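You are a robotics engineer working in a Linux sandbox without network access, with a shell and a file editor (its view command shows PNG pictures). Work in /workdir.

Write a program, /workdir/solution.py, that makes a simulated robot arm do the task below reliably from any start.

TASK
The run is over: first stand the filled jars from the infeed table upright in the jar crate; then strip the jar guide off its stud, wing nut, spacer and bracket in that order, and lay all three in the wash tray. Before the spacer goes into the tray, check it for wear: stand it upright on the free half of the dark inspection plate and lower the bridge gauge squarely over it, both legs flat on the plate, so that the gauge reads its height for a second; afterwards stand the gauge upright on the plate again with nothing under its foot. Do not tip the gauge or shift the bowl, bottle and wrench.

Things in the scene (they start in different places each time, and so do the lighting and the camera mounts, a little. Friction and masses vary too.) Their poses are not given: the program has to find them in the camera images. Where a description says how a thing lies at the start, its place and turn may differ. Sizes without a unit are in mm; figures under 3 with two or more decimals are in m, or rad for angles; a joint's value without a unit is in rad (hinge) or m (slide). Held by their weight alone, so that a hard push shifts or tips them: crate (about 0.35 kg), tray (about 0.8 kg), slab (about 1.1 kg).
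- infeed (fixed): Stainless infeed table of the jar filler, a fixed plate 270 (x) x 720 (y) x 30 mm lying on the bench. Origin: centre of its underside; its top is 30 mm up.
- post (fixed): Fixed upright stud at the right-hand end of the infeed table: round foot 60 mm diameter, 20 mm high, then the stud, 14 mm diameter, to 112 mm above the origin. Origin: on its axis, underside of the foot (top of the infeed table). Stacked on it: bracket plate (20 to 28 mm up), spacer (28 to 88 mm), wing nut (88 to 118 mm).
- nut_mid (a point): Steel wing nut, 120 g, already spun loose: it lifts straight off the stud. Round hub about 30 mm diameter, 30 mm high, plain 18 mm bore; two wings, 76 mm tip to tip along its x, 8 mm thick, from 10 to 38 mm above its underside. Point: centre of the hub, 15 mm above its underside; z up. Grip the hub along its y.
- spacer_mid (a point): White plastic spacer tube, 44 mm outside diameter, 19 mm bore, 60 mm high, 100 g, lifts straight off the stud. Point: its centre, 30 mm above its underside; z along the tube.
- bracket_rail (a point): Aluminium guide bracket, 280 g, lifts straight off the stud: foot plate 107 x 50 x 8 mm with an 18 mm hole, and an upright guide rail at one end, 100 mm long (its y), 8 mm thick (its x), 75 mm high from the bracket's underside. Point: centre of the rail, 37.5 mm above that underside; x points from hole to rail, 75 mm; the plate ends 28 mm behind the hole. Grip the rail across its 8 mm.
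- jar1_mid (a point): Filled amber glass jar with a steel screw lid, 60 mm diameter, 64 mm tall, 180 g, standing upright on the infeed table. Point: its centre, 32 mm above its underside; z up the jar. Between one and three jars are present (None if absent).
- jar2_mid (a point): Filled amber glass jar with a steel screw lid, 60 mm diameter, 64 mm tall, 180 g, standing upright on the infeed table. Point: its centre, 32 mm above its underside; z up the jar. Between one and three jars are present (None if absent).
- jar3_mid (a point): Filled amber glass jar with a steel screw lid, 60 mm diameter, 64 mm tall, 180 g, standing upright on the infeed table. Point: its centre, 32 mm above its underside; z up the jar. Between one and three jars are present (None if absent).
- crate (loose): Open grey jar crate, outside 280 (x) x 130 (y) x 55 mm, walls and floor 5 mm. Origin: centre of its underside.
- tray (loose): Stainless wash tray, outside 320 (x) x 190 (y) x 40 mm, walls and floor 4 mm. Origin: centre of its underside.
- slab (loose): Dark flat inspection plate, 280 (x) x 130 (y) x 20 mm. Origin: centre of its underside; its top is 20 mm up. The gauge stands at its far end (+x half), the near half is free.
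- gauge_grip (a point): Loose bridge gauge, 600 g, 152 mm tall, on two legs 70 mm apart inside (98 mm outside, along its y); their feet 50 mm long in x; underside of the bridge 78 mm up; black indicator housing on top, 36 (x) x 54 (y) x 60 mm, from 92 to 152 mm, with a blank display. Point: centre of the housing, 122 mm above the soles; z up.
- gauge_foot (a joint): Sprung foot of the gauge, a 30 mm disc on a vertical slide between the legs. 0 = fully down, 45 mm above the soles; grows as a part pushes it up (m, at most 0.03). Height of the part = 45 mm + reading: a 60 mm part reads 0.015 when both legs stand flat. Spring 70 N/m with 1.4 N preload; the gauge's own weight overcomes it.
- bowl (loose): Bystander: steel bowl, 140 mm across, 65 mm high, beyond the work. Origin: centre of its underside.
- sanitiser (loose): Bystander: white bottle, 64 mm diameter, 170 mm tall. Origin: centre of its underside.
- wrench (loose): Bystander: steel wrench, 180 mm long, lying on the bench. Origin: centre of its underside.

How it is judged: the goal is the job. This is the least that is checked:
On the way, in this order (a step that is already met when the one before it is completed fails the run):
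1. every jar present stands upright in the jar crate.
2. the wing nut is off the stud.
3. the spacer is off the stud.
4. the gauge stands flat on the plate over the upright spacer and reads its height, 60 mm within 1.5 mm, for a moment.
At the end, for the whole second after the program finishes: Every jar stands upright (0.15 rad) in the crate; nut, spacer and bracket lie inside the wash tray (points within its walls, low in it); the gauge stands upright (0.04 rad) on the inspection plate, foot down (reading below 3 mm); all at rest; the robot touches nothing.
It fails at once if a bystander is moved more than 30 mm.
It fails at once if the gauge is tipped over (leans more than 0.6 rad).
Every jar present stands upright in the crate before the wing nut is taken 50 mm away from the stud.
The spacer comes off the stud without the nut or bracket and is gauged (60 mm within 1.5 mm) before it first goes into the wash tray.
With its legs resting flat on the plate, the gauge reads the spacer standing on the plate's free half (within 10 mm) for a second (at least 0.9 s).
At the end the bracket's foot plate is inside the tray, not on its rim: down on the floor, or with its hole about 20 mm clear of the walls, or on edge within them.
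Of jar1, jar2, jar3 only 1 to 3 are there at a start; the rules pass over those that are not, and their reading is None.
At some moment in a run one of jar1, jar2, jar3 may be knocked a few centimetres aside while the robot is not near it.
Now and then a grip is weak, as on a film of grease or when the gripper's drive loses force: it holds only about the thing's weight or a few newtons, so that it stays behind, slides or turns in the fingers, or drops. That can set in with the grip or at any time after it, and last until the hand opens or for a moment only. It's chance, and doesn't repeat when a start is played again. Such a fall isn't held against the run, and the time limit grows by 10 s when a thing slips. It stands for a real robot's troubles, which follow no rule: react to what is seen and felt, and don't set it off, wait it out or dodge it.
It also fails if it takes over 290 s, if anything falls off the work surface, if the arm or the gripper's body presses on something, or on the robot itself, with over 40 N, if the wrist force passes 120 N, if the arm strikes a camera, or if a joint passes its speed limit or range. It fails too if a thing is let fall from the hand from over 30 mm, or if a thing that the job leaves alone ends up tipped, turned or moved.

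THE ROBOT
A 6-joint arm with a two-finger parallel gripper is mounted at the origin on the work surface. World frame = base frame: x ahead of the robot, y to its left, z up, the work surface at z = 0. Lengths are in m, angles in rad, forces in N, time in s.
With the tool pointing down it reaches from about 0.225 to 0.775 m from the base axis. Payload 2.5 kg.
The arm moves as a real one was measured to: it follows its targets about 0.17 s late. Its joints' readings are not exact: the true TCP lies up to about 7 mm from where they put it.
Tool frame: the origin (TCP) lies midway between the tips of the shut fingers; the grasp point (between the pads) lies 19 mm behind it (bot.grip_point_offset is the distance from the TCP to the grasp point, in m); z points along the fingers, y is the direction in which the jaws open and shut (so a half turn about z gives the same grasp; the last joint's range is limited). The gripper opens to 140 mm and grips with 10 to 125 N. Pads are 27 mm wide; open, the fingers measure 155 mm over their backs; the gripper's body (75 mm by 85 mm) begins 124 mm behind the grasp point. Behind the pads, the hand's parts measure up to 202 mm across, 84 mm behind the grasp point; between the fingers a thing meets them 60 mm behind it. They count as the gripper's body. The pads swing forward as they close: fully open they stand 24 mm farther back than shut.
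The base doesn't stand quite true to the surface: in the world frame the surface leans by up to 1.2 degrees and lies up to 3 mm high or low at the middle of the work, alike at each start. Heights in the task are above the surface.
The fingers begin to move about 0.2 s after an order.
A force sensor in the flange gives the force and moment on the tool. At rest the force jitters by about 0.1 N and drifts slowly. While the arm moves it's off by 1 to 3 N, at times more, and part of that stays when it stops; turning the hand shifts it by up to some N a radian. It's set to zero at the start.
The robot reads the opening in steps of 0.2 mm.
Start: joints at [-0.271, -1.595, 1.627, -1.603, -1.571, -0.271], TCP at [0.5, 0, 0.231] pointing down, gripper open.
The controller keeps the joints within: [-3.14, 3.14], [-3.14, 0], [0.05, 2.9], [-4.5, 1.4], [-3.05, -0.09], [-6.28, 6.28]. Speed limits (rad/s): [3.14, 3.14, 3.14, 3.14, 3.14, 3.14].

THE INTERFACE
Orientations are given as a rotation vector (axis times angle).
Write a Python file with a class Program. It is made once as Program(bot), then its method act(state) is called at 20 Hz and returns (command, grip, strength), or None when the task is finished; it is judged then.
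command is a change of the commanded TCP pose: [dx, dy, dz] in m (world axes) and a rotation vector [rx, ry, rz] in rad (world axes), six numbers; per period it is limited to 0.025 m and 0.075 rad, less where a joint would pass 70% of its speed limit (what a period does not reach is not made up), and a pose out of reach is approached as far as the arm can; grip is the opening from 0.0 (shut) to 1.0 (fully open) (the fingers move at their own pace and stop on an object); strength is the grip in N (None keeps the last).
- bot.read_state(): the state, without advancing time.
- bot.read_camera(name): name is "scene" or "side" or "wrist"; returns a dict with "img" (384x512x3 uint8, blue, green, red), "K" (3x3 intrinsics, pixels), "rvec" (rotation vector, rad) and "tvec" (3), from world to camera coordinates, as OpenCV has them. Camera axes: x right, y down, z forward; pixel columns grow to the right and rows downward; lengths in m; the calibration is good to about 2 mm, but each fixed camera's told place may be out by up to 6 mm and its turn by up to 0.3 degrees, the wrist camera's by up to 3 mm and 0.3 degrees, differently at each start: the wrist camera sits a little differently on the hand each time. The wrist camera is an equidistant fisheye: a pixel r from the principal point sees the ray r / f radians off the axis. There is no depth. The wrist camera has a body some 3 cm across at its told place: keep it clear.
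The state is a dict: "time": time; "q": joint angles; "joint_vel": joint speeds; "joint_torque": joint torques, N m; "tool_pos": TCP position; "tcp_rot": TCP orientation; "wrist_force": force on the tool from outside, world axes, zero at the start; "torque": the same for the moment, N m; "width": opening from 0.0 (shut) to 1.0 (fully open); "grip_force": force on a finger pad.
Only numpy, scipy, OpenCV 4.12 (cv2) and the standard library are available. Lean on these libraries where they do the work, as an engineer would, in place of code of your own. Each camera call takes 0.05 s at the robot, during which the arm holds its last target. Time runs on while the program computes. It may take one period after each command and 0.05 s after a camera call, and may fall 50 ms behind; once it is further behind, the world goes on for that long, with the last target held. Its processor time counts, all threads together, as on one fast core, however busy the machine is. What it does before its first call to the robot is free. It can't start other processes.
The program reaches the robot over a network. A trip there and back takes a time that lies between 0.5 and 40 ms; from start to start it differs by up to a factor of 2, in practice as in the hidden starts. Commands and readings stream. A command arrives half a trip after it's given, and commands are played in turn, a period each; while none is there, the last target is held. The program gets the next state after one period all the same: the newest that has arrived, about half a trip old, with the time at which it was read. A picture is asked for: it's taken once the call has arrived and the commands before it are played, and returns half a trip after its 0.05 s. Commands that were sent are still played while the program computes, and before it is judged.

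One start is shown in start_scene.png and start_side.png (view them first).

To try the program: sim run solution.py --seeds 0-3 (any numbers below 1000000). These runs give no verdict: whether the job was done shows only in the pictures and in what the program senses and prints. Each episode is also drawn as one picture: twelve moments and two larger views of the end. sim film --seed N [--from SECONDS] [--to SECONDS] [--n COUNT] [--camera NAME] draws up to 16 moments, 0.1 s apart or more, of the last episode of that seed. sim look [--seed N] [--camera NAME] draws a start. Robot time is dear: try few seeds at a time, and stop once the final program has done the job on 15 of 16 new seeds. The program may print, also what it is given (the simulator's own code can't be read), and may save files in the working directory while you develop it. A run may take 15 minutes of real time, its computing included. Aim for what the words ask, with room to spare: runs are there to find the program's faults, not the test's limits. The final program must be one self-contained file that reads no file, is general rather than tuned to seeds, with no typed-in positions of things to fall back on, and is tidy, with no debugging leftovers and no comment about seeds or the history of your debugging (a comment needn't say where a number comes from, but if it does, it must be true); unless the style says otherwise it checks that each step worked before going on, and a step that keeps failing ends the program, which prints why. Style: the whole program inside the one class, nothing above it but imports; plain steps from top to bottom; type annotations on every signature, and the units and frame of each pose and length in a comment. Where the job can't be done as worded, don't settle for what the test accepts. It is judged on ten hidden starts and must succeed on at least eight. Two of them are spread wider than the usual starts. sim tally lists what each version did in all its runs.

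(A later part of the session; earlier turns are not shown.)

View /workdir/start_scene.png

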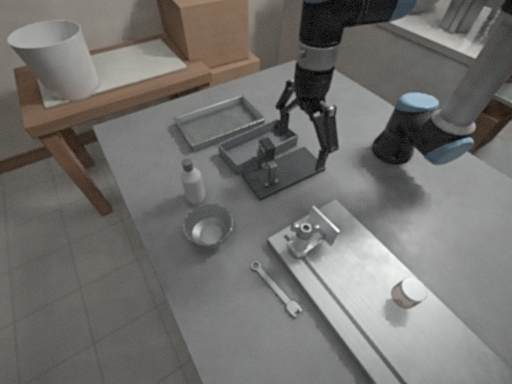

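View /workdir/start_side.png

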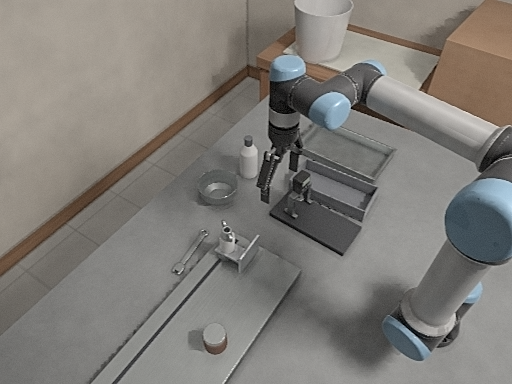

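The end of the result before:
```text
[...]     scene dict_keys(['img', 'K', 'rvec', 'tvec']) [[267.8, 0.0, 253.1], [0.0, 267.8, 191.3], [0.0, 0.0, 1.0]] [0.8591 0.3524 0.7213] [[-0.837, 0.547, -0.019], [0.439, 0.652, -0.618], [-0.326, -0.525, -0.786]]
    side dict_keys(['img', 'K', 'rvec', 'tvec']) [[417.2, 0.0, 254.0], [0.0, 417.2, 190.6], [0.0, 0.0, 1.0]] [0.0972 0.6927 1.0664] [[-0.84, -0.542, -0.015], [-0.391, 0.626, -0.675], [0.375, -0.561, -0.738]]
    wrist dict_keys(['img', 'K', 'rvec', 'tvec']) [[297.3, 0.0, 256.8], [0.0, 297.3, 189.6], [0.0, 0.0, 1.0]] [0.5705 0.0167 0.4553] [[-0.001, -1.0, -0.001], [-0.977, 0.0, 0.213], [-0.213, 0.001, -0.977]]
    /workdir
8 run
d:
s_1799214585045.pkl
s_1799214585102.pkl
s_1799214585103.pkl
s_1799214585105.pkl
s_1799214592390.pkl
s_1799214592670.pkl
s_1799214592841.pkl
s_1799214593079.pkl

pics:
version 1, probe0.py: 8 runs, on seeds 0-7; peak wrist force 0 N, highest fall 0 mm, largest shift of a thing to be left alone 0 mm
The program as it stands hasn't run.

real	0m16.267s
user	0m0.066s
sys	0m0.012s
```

```bash
cd /workdir; cat > m.py <<'E'
import pickle,glob,cv2,numpy as np
fs=sorted(glob.glob('d/s_*.pkl'))
for n in ('scene','side','wrist'):
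    ims=[pickle.load(open(f,'rb'))[1][n]['img'] for f in fs]+[np.zeros((384,512,3),np.uint8)]
    cv2.imwrite(f'pics/m_{n}.png',np.vstack([np.hstack(ims[i:i+3]) for i in (0,3,6)]))
E
python3 m.py
```

View /workdir/pics/m_scene.png

View /workdir/pics/m_side.png

View /workdir/pics/m_wrist.png

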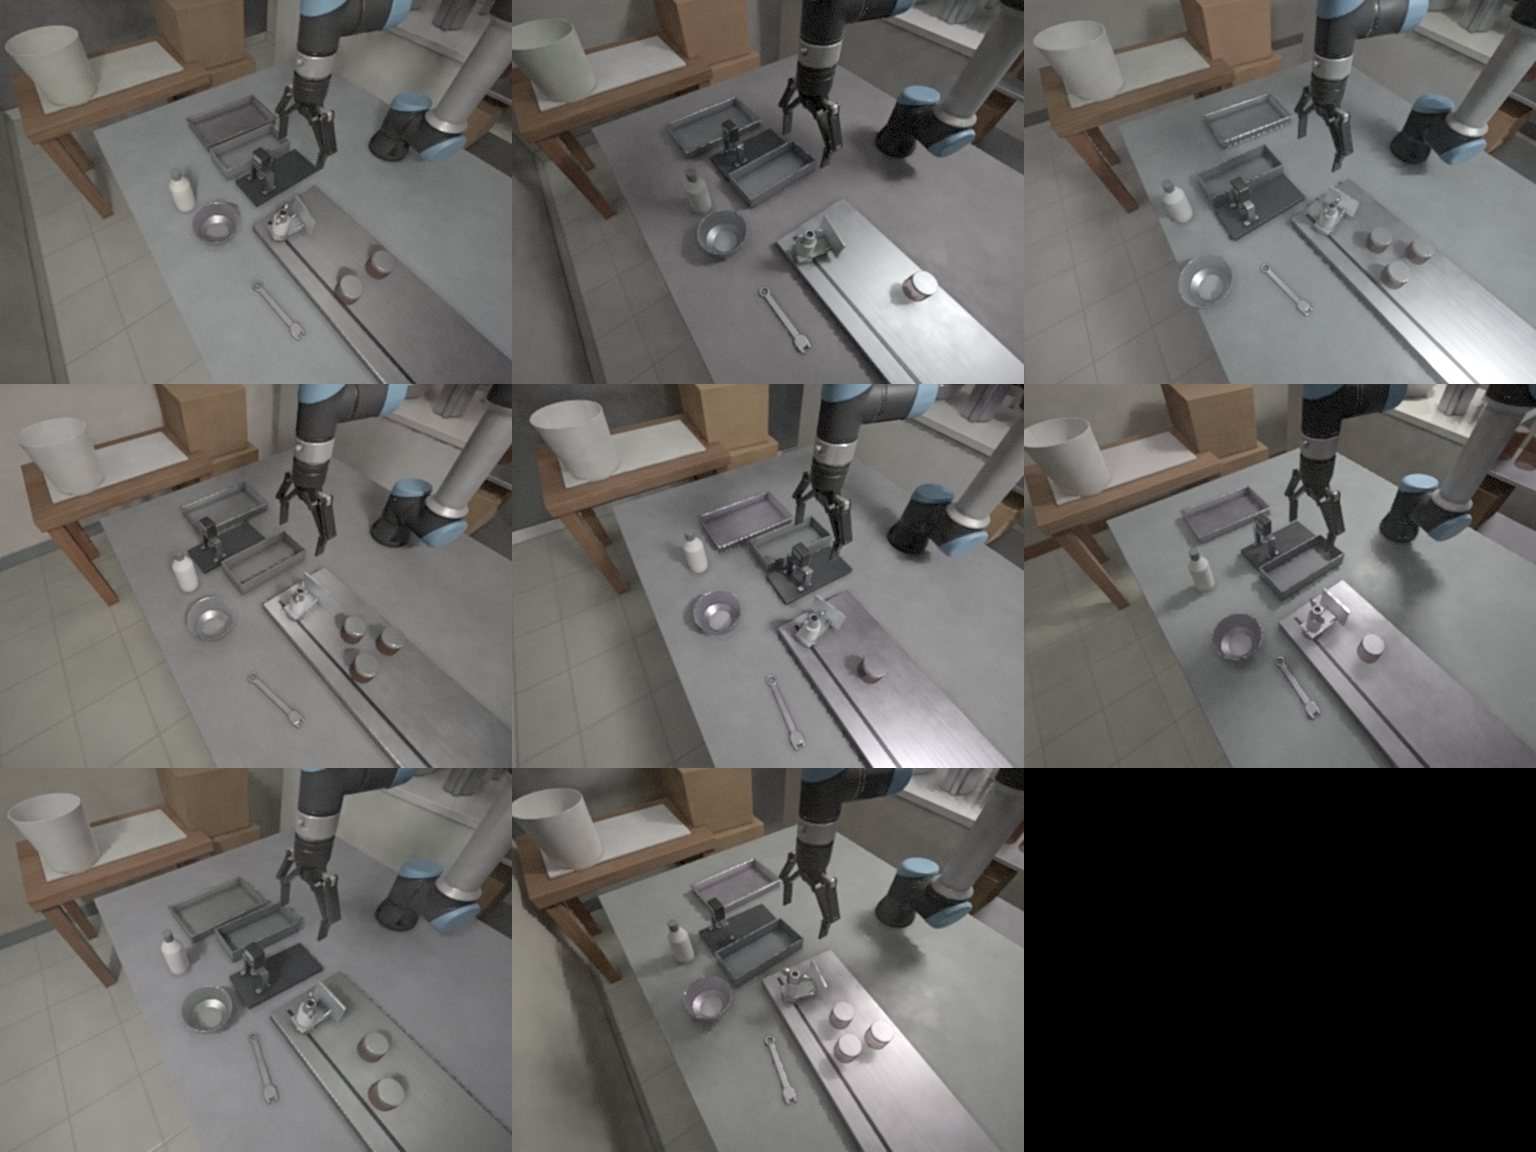

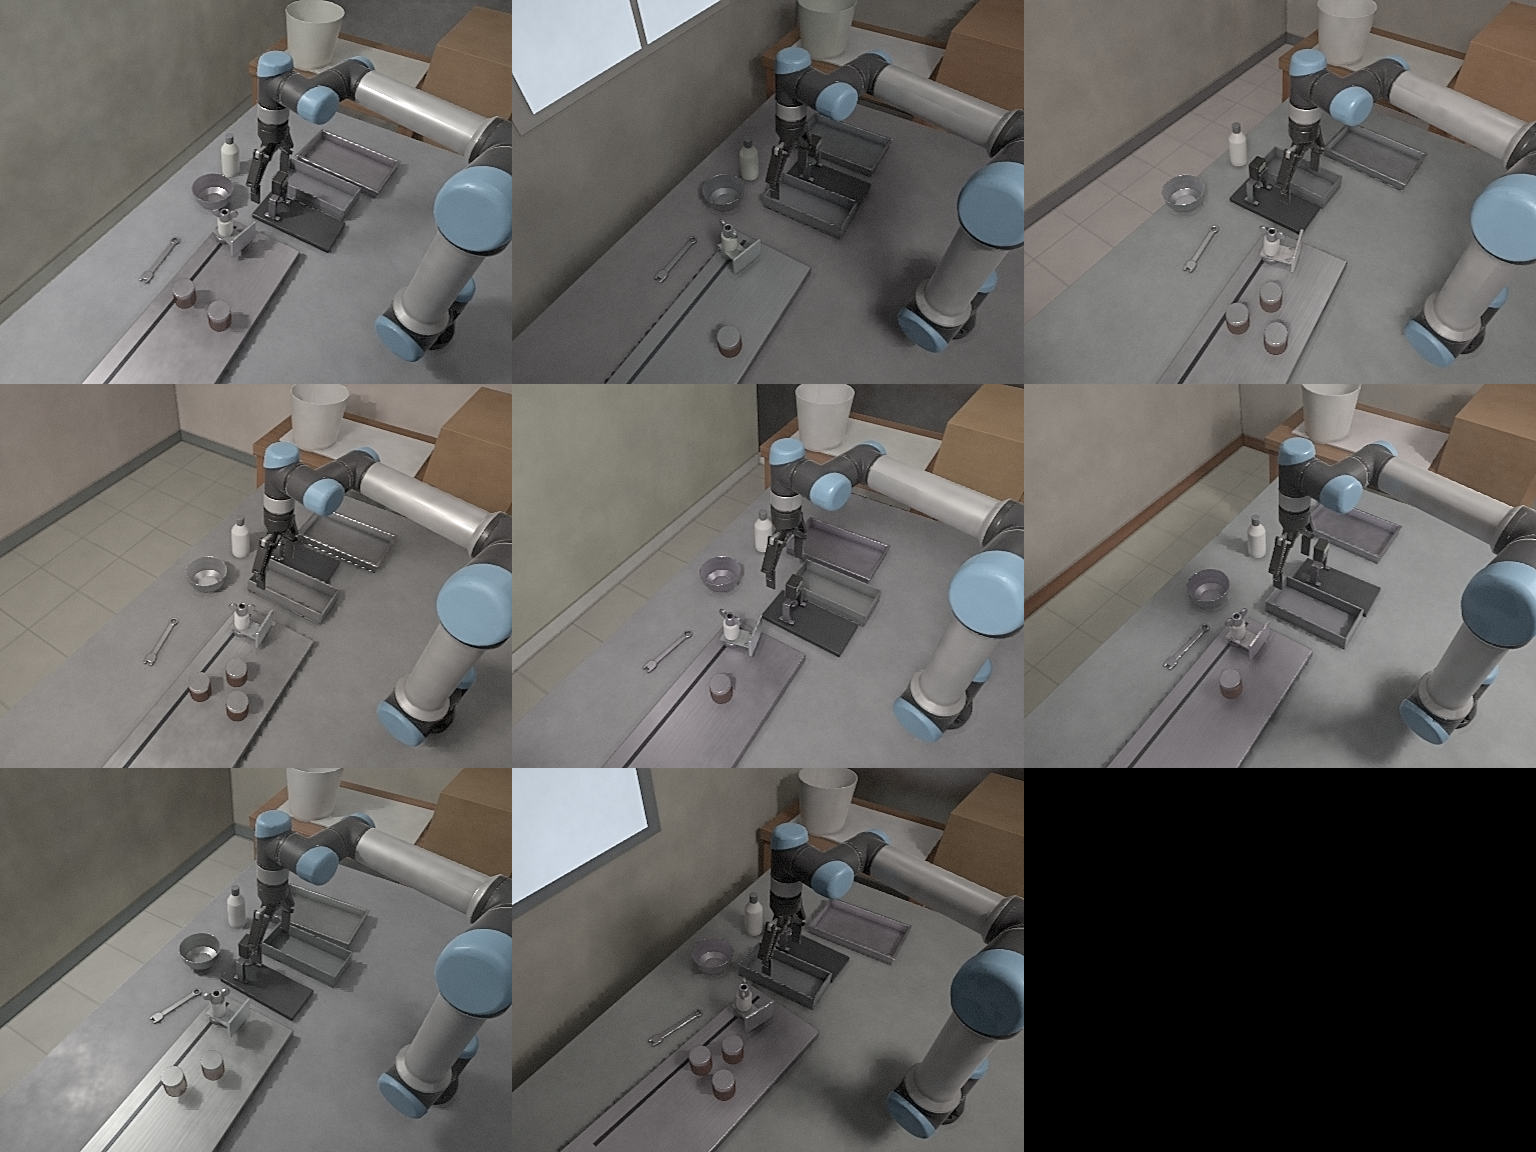

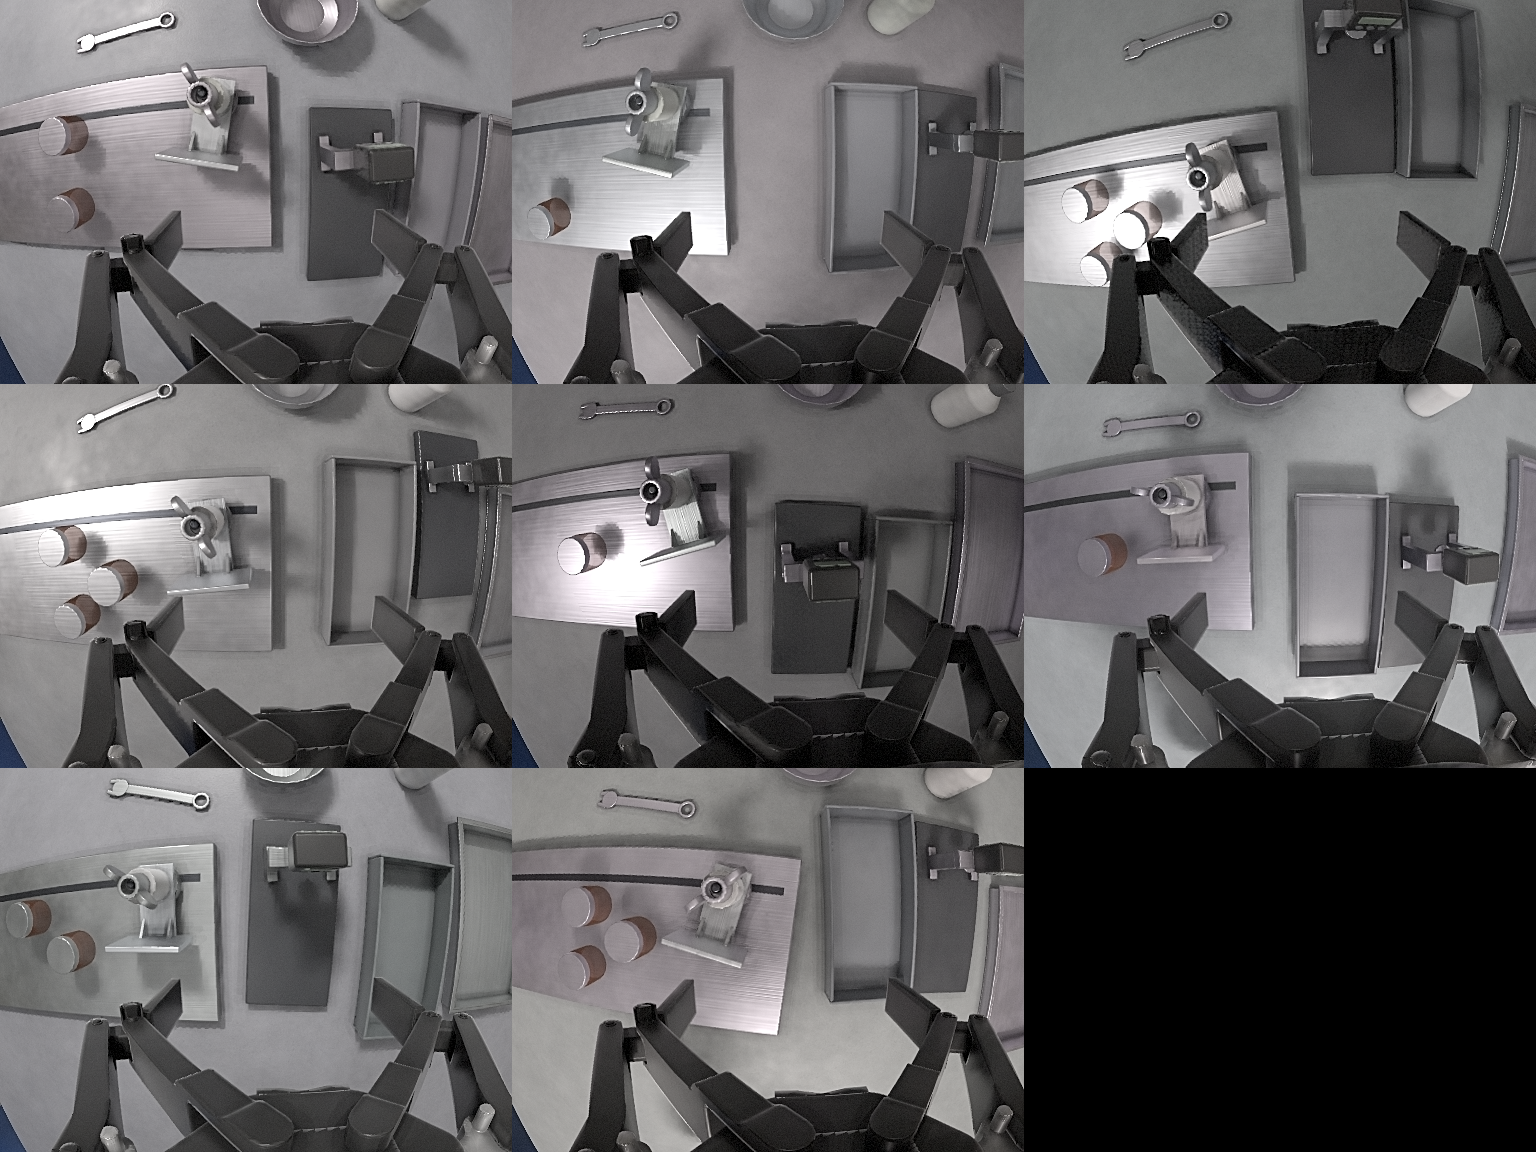

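```bash
cd /workdir; cat > probe1.py <<'E'
import numpy as np, cv2, pickle, time, os
from scipy.spatial.transform import Rotation as Rot
class Program:
    def __init__(s,bot):
        s.bot=bot; s.g=s.run(); s.grip=1.0; s.views=[]; s.log=[]; s.p=None; s.yaw=0.
    def act(s,st):
        s.st=st
        if s.p is None: s.p=st['tool_pos'].copy()
        s.log.append((st,s.p.copy(),s.yaw,s.grip))
        c=next(s.g,None)
        return None if c is None else (c,s.grip,40)
    def move(s,p,yaw=0.):
        p0,y0=s.p.copy(),s.yaw; p=np.array(p)
        n=int(max(np.linalg.norm(p-p0)/0.012,abs(yaw-y0)/0.04,10))
        for i in range(1,n+1):
            u=(1-np.cos(np.pi*i/n))/2
            q=p0+(p-p0)*u; y=y0+(yaw-y0)*u
            c=np.r_[q-s.p,0,0,y-s.yaw]; s.p,s.yaw=q,y
            yield c
        for i in range(8): yield np.zeros(6)
    def snap(s,n='wrist'):
        v=s.bot.read_camera(n); v['name']=n; v['st']=s.bot.read_state(); s.views.append(v)
    def run(s):
        s.snap()
        for y in (-0.4,-0.25,-0.1,0.05,0.2,0.35):
            yield from s.move([0.45,y,0.33]); s.snap()
            if y==-0.4: s.snap('scene'); s.snap('side')
        yield from s.move([0.48,0.12,0.2]); s.snap()
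        s.grip=0.5
        for i in range(25): yield np.zeros(6)
        s.snap()
        s.grip=0.
        for i in range(25): yield np.zeros(6)
        s.snap()
        pickle.dump((s.views,s.log),open('d/v_%d.pkl'%(time.time()*1000),'wb'))
E
time sim run probe1.py --seeds 8-15; cat > m.py <<'E'
import pickle,glob,cv2,numpy as np
np.set_printoptions(precision=4,suppress=True,linewidth=200)
fs=sorted(glob.glob('d/v_*.pkl'))
v,log=pickle.load(open(fs[0],'rb'))
ims=[x['img'] for x in v]
cv2.imwrite(f'pics/m.png',np.vstack([np.hstack(ims[i:i+3]) for i in (0,3,6,9)]))
for st,p,y,g in log[:70:2]+log[-52::2]: print(round(st['time'],3),p,st['tool_pos']-p,st['wrist_force'].round(2),g,round(st['width'],3),round(st['grip_force'],1))
E
python3 m.py
```

View /workdir/pics/m.png

```text
seed 8: ran (13.11 s)
  peaks (forces smoothed over 0.04 s; joint_speed as a share of its limit): {'wrist_N': 1.93, 'joint_speed': 0.25}
seed 9: ran (13.04 s)
  peaks (forces smoothed over 0.04 s; joint_speed as a share of its limit): {'wrist_N': 1.93, 'joint_speed': 0.25}
seed 10: ran (13.04 s)
  peaks (forces smoothed over 0.04 s; joint_speed as a share of its limit): {'wrist_N': 1.93, 'joint_speed': 0.25}
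seed 11: ran (13.05 s)
  peaks (forces smoothed over 0.04 s; joint_speed as a share of its limit): {'wrist_N': 1.93, 'joint_speed': 0.25}
seed 12: ran (13.11 s)
  peaks (forces smoothed over 0.04 s; joint_speed as a share of its limit): {'wrist_N': 1.93, 'joint_speed': 0.25}
seed 13: ran (13.03 s)
  peaks (forces smoothed over 0.04 s; joint_speed as a share of its limit): {'wrist_N': 1.92, 'joint_speed': 0.25}
seed 14: ran (13.11 s)
  peaks (forces smoothed over 0.04 s; joint_speed as a share of its limit): {'wrist_N': 1.93, 'joint_speed': 0.25}
seed 15: ran (13.12 s)
  peaks (forces smoothed over 0.04 s; joint_speed as a share of its limit): {'wrist_N': 1.93, 'joint_speed': 0.25}
seed 8 drawn, picture: /workdir/pics/film_16_8.png
seed 9 drawn, picture: /workdir/pics/film_16_9.png
seed 10 drawn, picture: /workdir/pics/film_16_10.png
seed 11 drawn, picture: /workdir/pics/film_16_11.png
seed 12 drawn, picture: /workdir/pics/film_16_12.png
seed 13 drawn, picture: /workdir/pics/film_16_13.png
seed 14 drawn, picture: /workdir/pics/film_16_14.png
seed 15 drawn, picture: /workdir/pics/film_16_15.png
8 run
0.0 [0.5    0.     0.2312] [0. 0. 0.] [0. 0. 0.] 1.0 1.0 0.0
0.15 [ 0.4996 -0.0034  0.232 ] [ 0.0004  0.0032 -0.0008] [-0.08  0.36 -0.35] 1.0 1.0 0.0
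0.25 [ 0.4983 -0.0135  0.2345] [ 0.0014  0.0111 -0.0027] [-0.15  0.83 -0.23] 1.0 1.0 0.0
0.35 [ 0.4962 -0.0299  0.2386] [ 0.0026  0.0204 -0.005 ] [ 0.51  0.9  -0.43] 1.0 1.0 0.0
0.45 [ 0.4935 -0.0522  0.2441] [ 0.0038  0.0296 -0.0073] [-0.01  0.72 -0.44] 1.0 1.0 0.0
0.55 [ 0.4901 -0.0795  0.2508] [ 0.005   0.0379 -0.0093] [ 0.53  1.09 -0.19] 1.0 1.0 0.0
0.65 [ 0.4861 -0.1108  0.2586] [ 0.0062  0.045  -0.0111] [0.01 1.29 0.89] 1.0 1.0 0.0
0.75 [ 0.4818 -0.1453  0.2671] [ 0.0071  0.0506 -0.0125] [-0.14  0.4   0.13] 1.0 1.0 0.0
0.85 [ 0.4773 -0.1815  0.276 ] [ 0.0078  0.0545 -0.0134] [0.77 1.   0.05] 1.0 1.0 0.0
0.95 [ 0.4727 -0.2184  0.2852] [ 0.0083  0.0566 -0.0139] [ 0.5   0.59 -0.35] 1.0 1.0 0.0
1.05 [ 0.4682 -0.2547  0.2941] [ 0.0084  0.0567 -0.0138] [ 0.05  0.14 -0.08] 1.0 1.0 0.0
1.15 [ 0.4639 -0.2891  0.3026] [ 0.0082  0.0549 -0.0133] [ 0.61 -0.39 -0.49] 1.0 1.0 0.0
1.25 [ 0.4599 -0.3205  0.3104] [ 0.0076  0.0512 -0.0124] [-0.5  -0.12 -0.81] 1.0 1.0 0.0
1.35 [ 0.4565 -0.3478  0.3171] [ 0.0068  0.0457 -0.011 ] [ 0.53 -0.41 -0.25] 1.0 1.0 0.0
1.45 [ 0.4537 -0.37    0.3226] [ 0.0057  0.0387 -0.0093] [-0.34 -0.29  0.25] 1.0 1.0 0.0
1.55 [ 0.4517 -0.3865  0.3267] [ 0.0044  0.0303 -0.0073] [ 0.19 -1.52 -0.22] 1.0 1.0 0.0
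1.65 [ 0.4504 -0.3966  0.3292] [ 0.003   0.021  -0.0051] [-0.58 -1.17  0.32] 1.0 1.0 0.0
1.75 [ 0.45 -0.4   0.33] [ 0.0016  0.0109 -0.0028] [ 0.28 -1.33 -0.26] 1.0 1.0 0.0
1.85 [ 0.45 -0.4   0.33] [ 0.0005  0.0037 -0.001 ] [-0.23 -1.04 -0.27] 1.0 1.0 0.0
1.95 [ 0.45 -0.4   0.33] [ 0.0002  0.0011 -0.0004] [-0.48 -0.4  -0.16] 1.0 1.0 0.0
2.05 [ 0.45 -0.4   0.33] [ 0.      0.0003 -0.0001] [-0.09 -0.12 -0.44] 1.0 1.0 0.0
2.15 [ 0.45 -0.4   0.33] [ 0.      0.0001 -0.    ] [-0.04 -0.2  -0.15] 1.0 1.0 0.0
2.417 [ 0.45 -0.39  0.33] [ 0.     -0.0096 -0.    ] [ 0.14 -0.52 -0.42] 1.0 1.0 0.0
2.517 [ 0.45   -0.3625  0.33  ] [-0.     -0.0305 -0.0003] [-0.12 -1.88 -0.05] 1.0 1.0 0.0
2.617 [ 0.45  -0.325  0.33 ] [ 0.0002 -0.0487 -0.0002] [ 0.   -2.14  0.39] 1.0 1.0 0.0
2.717 [ 0.45   -0.2875  0.33  ] [ 0.0007 -0.0554  0.0001] [ 0.13 -0.62  0.17] 1.0 1.0 0.0
2.817 [ 0.45 -0.26  0.33] [ 0.0009 -0.0478  0.0004] [0.29 0.46 0.38] 1.0 1.0 0.0
2.917 [ 0.45 -0.25  0.33] [ 0.0008 -0.0276  0.0006] [ 0.24  2.37 -0.21] 1.0 1.0 0.0
3.017 [ 0.45 -0.25  0.33] [ 0.0005 -0.0097  0.0005] [-0.26  1.25 -0.27] 1.0 1.0 0.0
3.117 [ 0.45 -0.25  0.33] [ 0.0002 -0.003   0.0004] [-0.05  0.15 -0.04] 1.0 1.0 0.0
3.217 [ 0.45 -0.25  0.33] [ 0.0001 -0.0009  0.0002] [ 0.14  0.15 -0.39] 1.0 1.0 0.0
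3.317 [ 0.45 -0.25  0.33] [ 0.     -0.0003  0.0001] [ 0.01 -0.15 -0.33] 1.0 1.0 0.0
3.467 [ 0.45 -0.24  0.33] [ 0.     -0.0096 -0.    ] [-0.41 -1.33 -0.89] 1.0 1.0 0.0
3.567 [ 0.45   -0.2125  0.33  ] [ 0.     -0.0305 -0.0002] [ 0.03 -2.4  -0.58] 1.0 1.0 0.0
3.667 [ 0.45  -0.175  0.33 ] [ 0.0003 -0.0486 -0.0002] [-0.56 -2.36 -0.23] 1.0 1.0 0.0
9.033 [0.48 0.12 0.2 ] [-0.      0.0002  0.0001] [ 0.09  0.3  -0.45] 1.0 1.0 0.0
9.183 [0.48 0.12 0.2 ] [0. 0. 0.] [-0.18  0.23 -0.14] 0.5 1.0 0.0
9.283 [0.48 0.12 0.2 ] [0. 0. 0.] [-0.14  0.15 -0.27] 0.5 1.0 0.0
9.383 [0.48 0.12 0.2 ] [ 0. -0.  0.] [-0.12 -0.04 -0.16] 0.5 0.93 0.0
9.483 [0.48 0.12 0.2 ] [ 0. -0.  0.] [ 0.13  0.01 -0.12] 0.5 0.751 0.0
9.583 [0.48 0.12 0.2 ] [ 0. -0.  0.] [-0.06 -0.13 -0.25] 0.5 0.573 0.0
9.683 [0.48 0.12 0.2 ] [ 0. -0. -0.] [-0.35  0.04 -0.09] 0.5 0.5 0.0
9.783 [0.48 0.12 0.2 ] [ 0. -0.  0.] [-0.41 -0.15 -0.24] 0.5 0.5 0.0
9.883 [0.48 0.12 0.2 ] [ 0. -0.  0.] [-0.15 -0.09 -0.19] 0.5 0.5 0.0
9.983 [0.48 0.12 0.2 ] [ 0. -0.  0.] [-0.25  0.25 -0.14] 0.5 0.5 0.0
10.083 [0.48 0.12 0.2 ] [ 0. -0.  0.] [-0.2  -0.04 -0.34] 0.5 0.5 0.0
10.183 [0.48 0.12 0.2 ] [ 0. -0.  0.] [-0.13  0.23 -0.22] 0.5 0.5 0.0
10.283 [0.48 0.12 0.2 ] [ 0. -0.  0.] [-0.29 -0.05 -0.03] 0.5 0.5 0.0
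10.383 [0.48 0.12 0.2 ] [0. 0. 0.] [-0.11  0.29 -0.1 ] 0.5 0.5 0.0
10.542 [0.48 0.12 0.2 ] [0. 0. 0.] [-0.07 -0.08 -0.02] 0.0 0.5 0.0
10.642 [0.48 0.12 0.2 ] [ 0. -0. -0.] [ 0.03 -0.12 -0.03] 0.0 0.5 0.0
10.742 [0.48 0.12 0.2 ] [ 0. -0.  0.] [-0.12  0.05 -0.18] 0.0 0.341 0.0
10.842 [0.48 0.12 0.2 ] [ 0. -0. -0.] [ 0.01  0.26 -0.19] 0.0 0.161 0.0
10.942 [0.48 0.12 0.2 ] [ 0. -0.  0.] [-0.   -0.21 -0.26] 0.0 0.005 0.0
11.042 [0.48 0.12 0.2 ] [ 0. -0.  0.] [-0.1   0.07 -0.29] 0.0 0.0 0.0
11.142 [0.48 0.12 0.2 ] [ 0. -0.  0.] [-0.31  0.39  0.15] 0.0 0.0 0.0
11.242 [0.48 0.12 0.2 ] [ 0. -0. -0.] [ 0.01 -0.08 -0.32] 0.0 0.0 0.0
11.342 [0.48 0.12 0.2 ] [ 0. -0. -0.] [-0.2   0.32 -0.07] 0.0 0.0 0.0
11.442 [0.48 0.12 0.2 ] [ 0. -0.  0.] [-0.15  0.07  0.14] 0.0 0.0 0.0
11.542 [0.48 0.12 0.2 ] [ 0. -0.  0.] [ 0.01 -0.02  0.29] 0.0 0.0 0.0
11.642 [0.48 0.12 0.2 ] [ 0. -0. -0.] [-0.23  0.11 -0.03] 0.0 0.0 0.0

real	1m3.261s
user	0m0.053s
sys	0m0.016s
```

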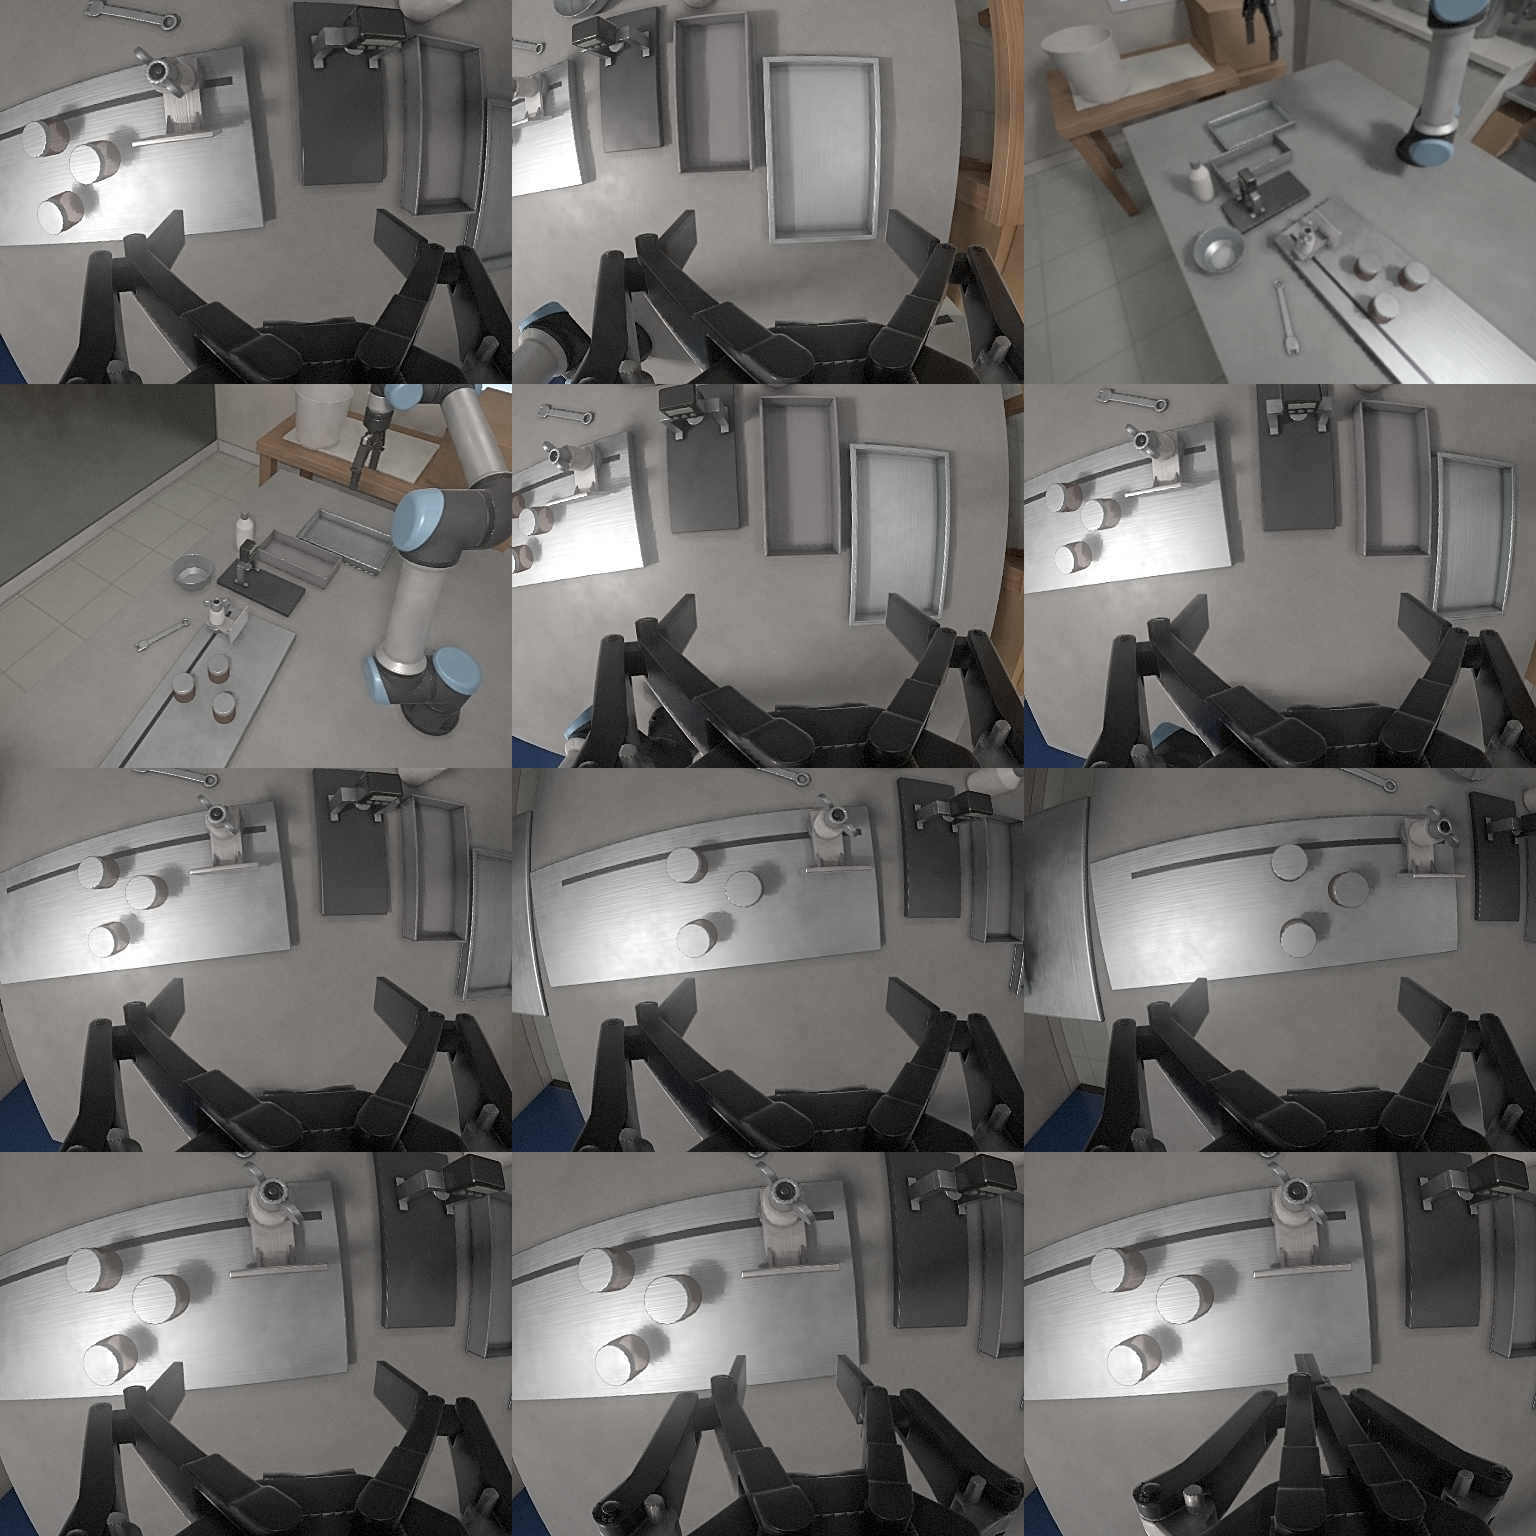

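```bash
cd /workdir; cat > m.py <<'E'
import pickle,glob,cv2,numpy as np
fs=sorted(glob.glob('d/v_*.pkl'))
def proj(v,P):
    R=cv2.Rodrigues(np.array(v['rvec']))[0]; c=P@R.T+np.ravel(v['tvec']); K=np.array(v['K'])
    r=np.hypot(c[...,0],c[...,1])+1e-9
    s=np.arctan2(r,c[...,2])/r if v['name']=='wrist' else 1/c[...,2]
    return (c[...,:2]*s[...,None]*K[0,0]+K[:2,2]).astype(np.float32)
X,Y=np.meshgrid(np.arange(.9,.2,-.002),np.arange(.7,-.7,-.002),indexing='ij')
out=[]
for f in fs:
    v,log=pickle.load(open(f,'rb'))
    P=np.stack([X,Y,X*0+.04],-1)
    a=cv2.remap(v[4]['img'],proj(v[4],P),None,1); b=cv2.remap(v[7]['img'],proj(v[7],P),None,1)
    a[:,:350]=b[:,:350]; a[::50,::4]=(0,255,0); a[::4,::50]=(0,255,0); out.append(a)
cv2.imwrite(f'pics/m.png',np.vstack([np.hstack(out[i:i+2]) for i in (0,2,4,6)]))
S=[pickle.load(open(f,'rb'))[1]['wrist']['img'] for f in sorted(glob.glob('d/s_*.pkl'))]
cr=[(0,140,50),(1,80,55),(2,135,120),(4,100,60),(5,95,65),(6,85,70),(7,135,75),(3,145,95),(0,300,90),(2,270,0),(4,245,120),(5,360,110)]
o=[cv2.resize(S[i][y:y+128,x:x+128],None,fx=3,fy=3,interpolation=cv2.INTER_CUBIC) for i,x,y in cr]
cv2.imwrite(f'pics/m2.png',np.vstack([np.hstack(o[i:i+4]) for i in (0,4,8)]))
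E
python3 m.py
```

View /workdir/pics/m.png

View /workdir/pics/m2.png

View /workdir/pics/film_16_8.png

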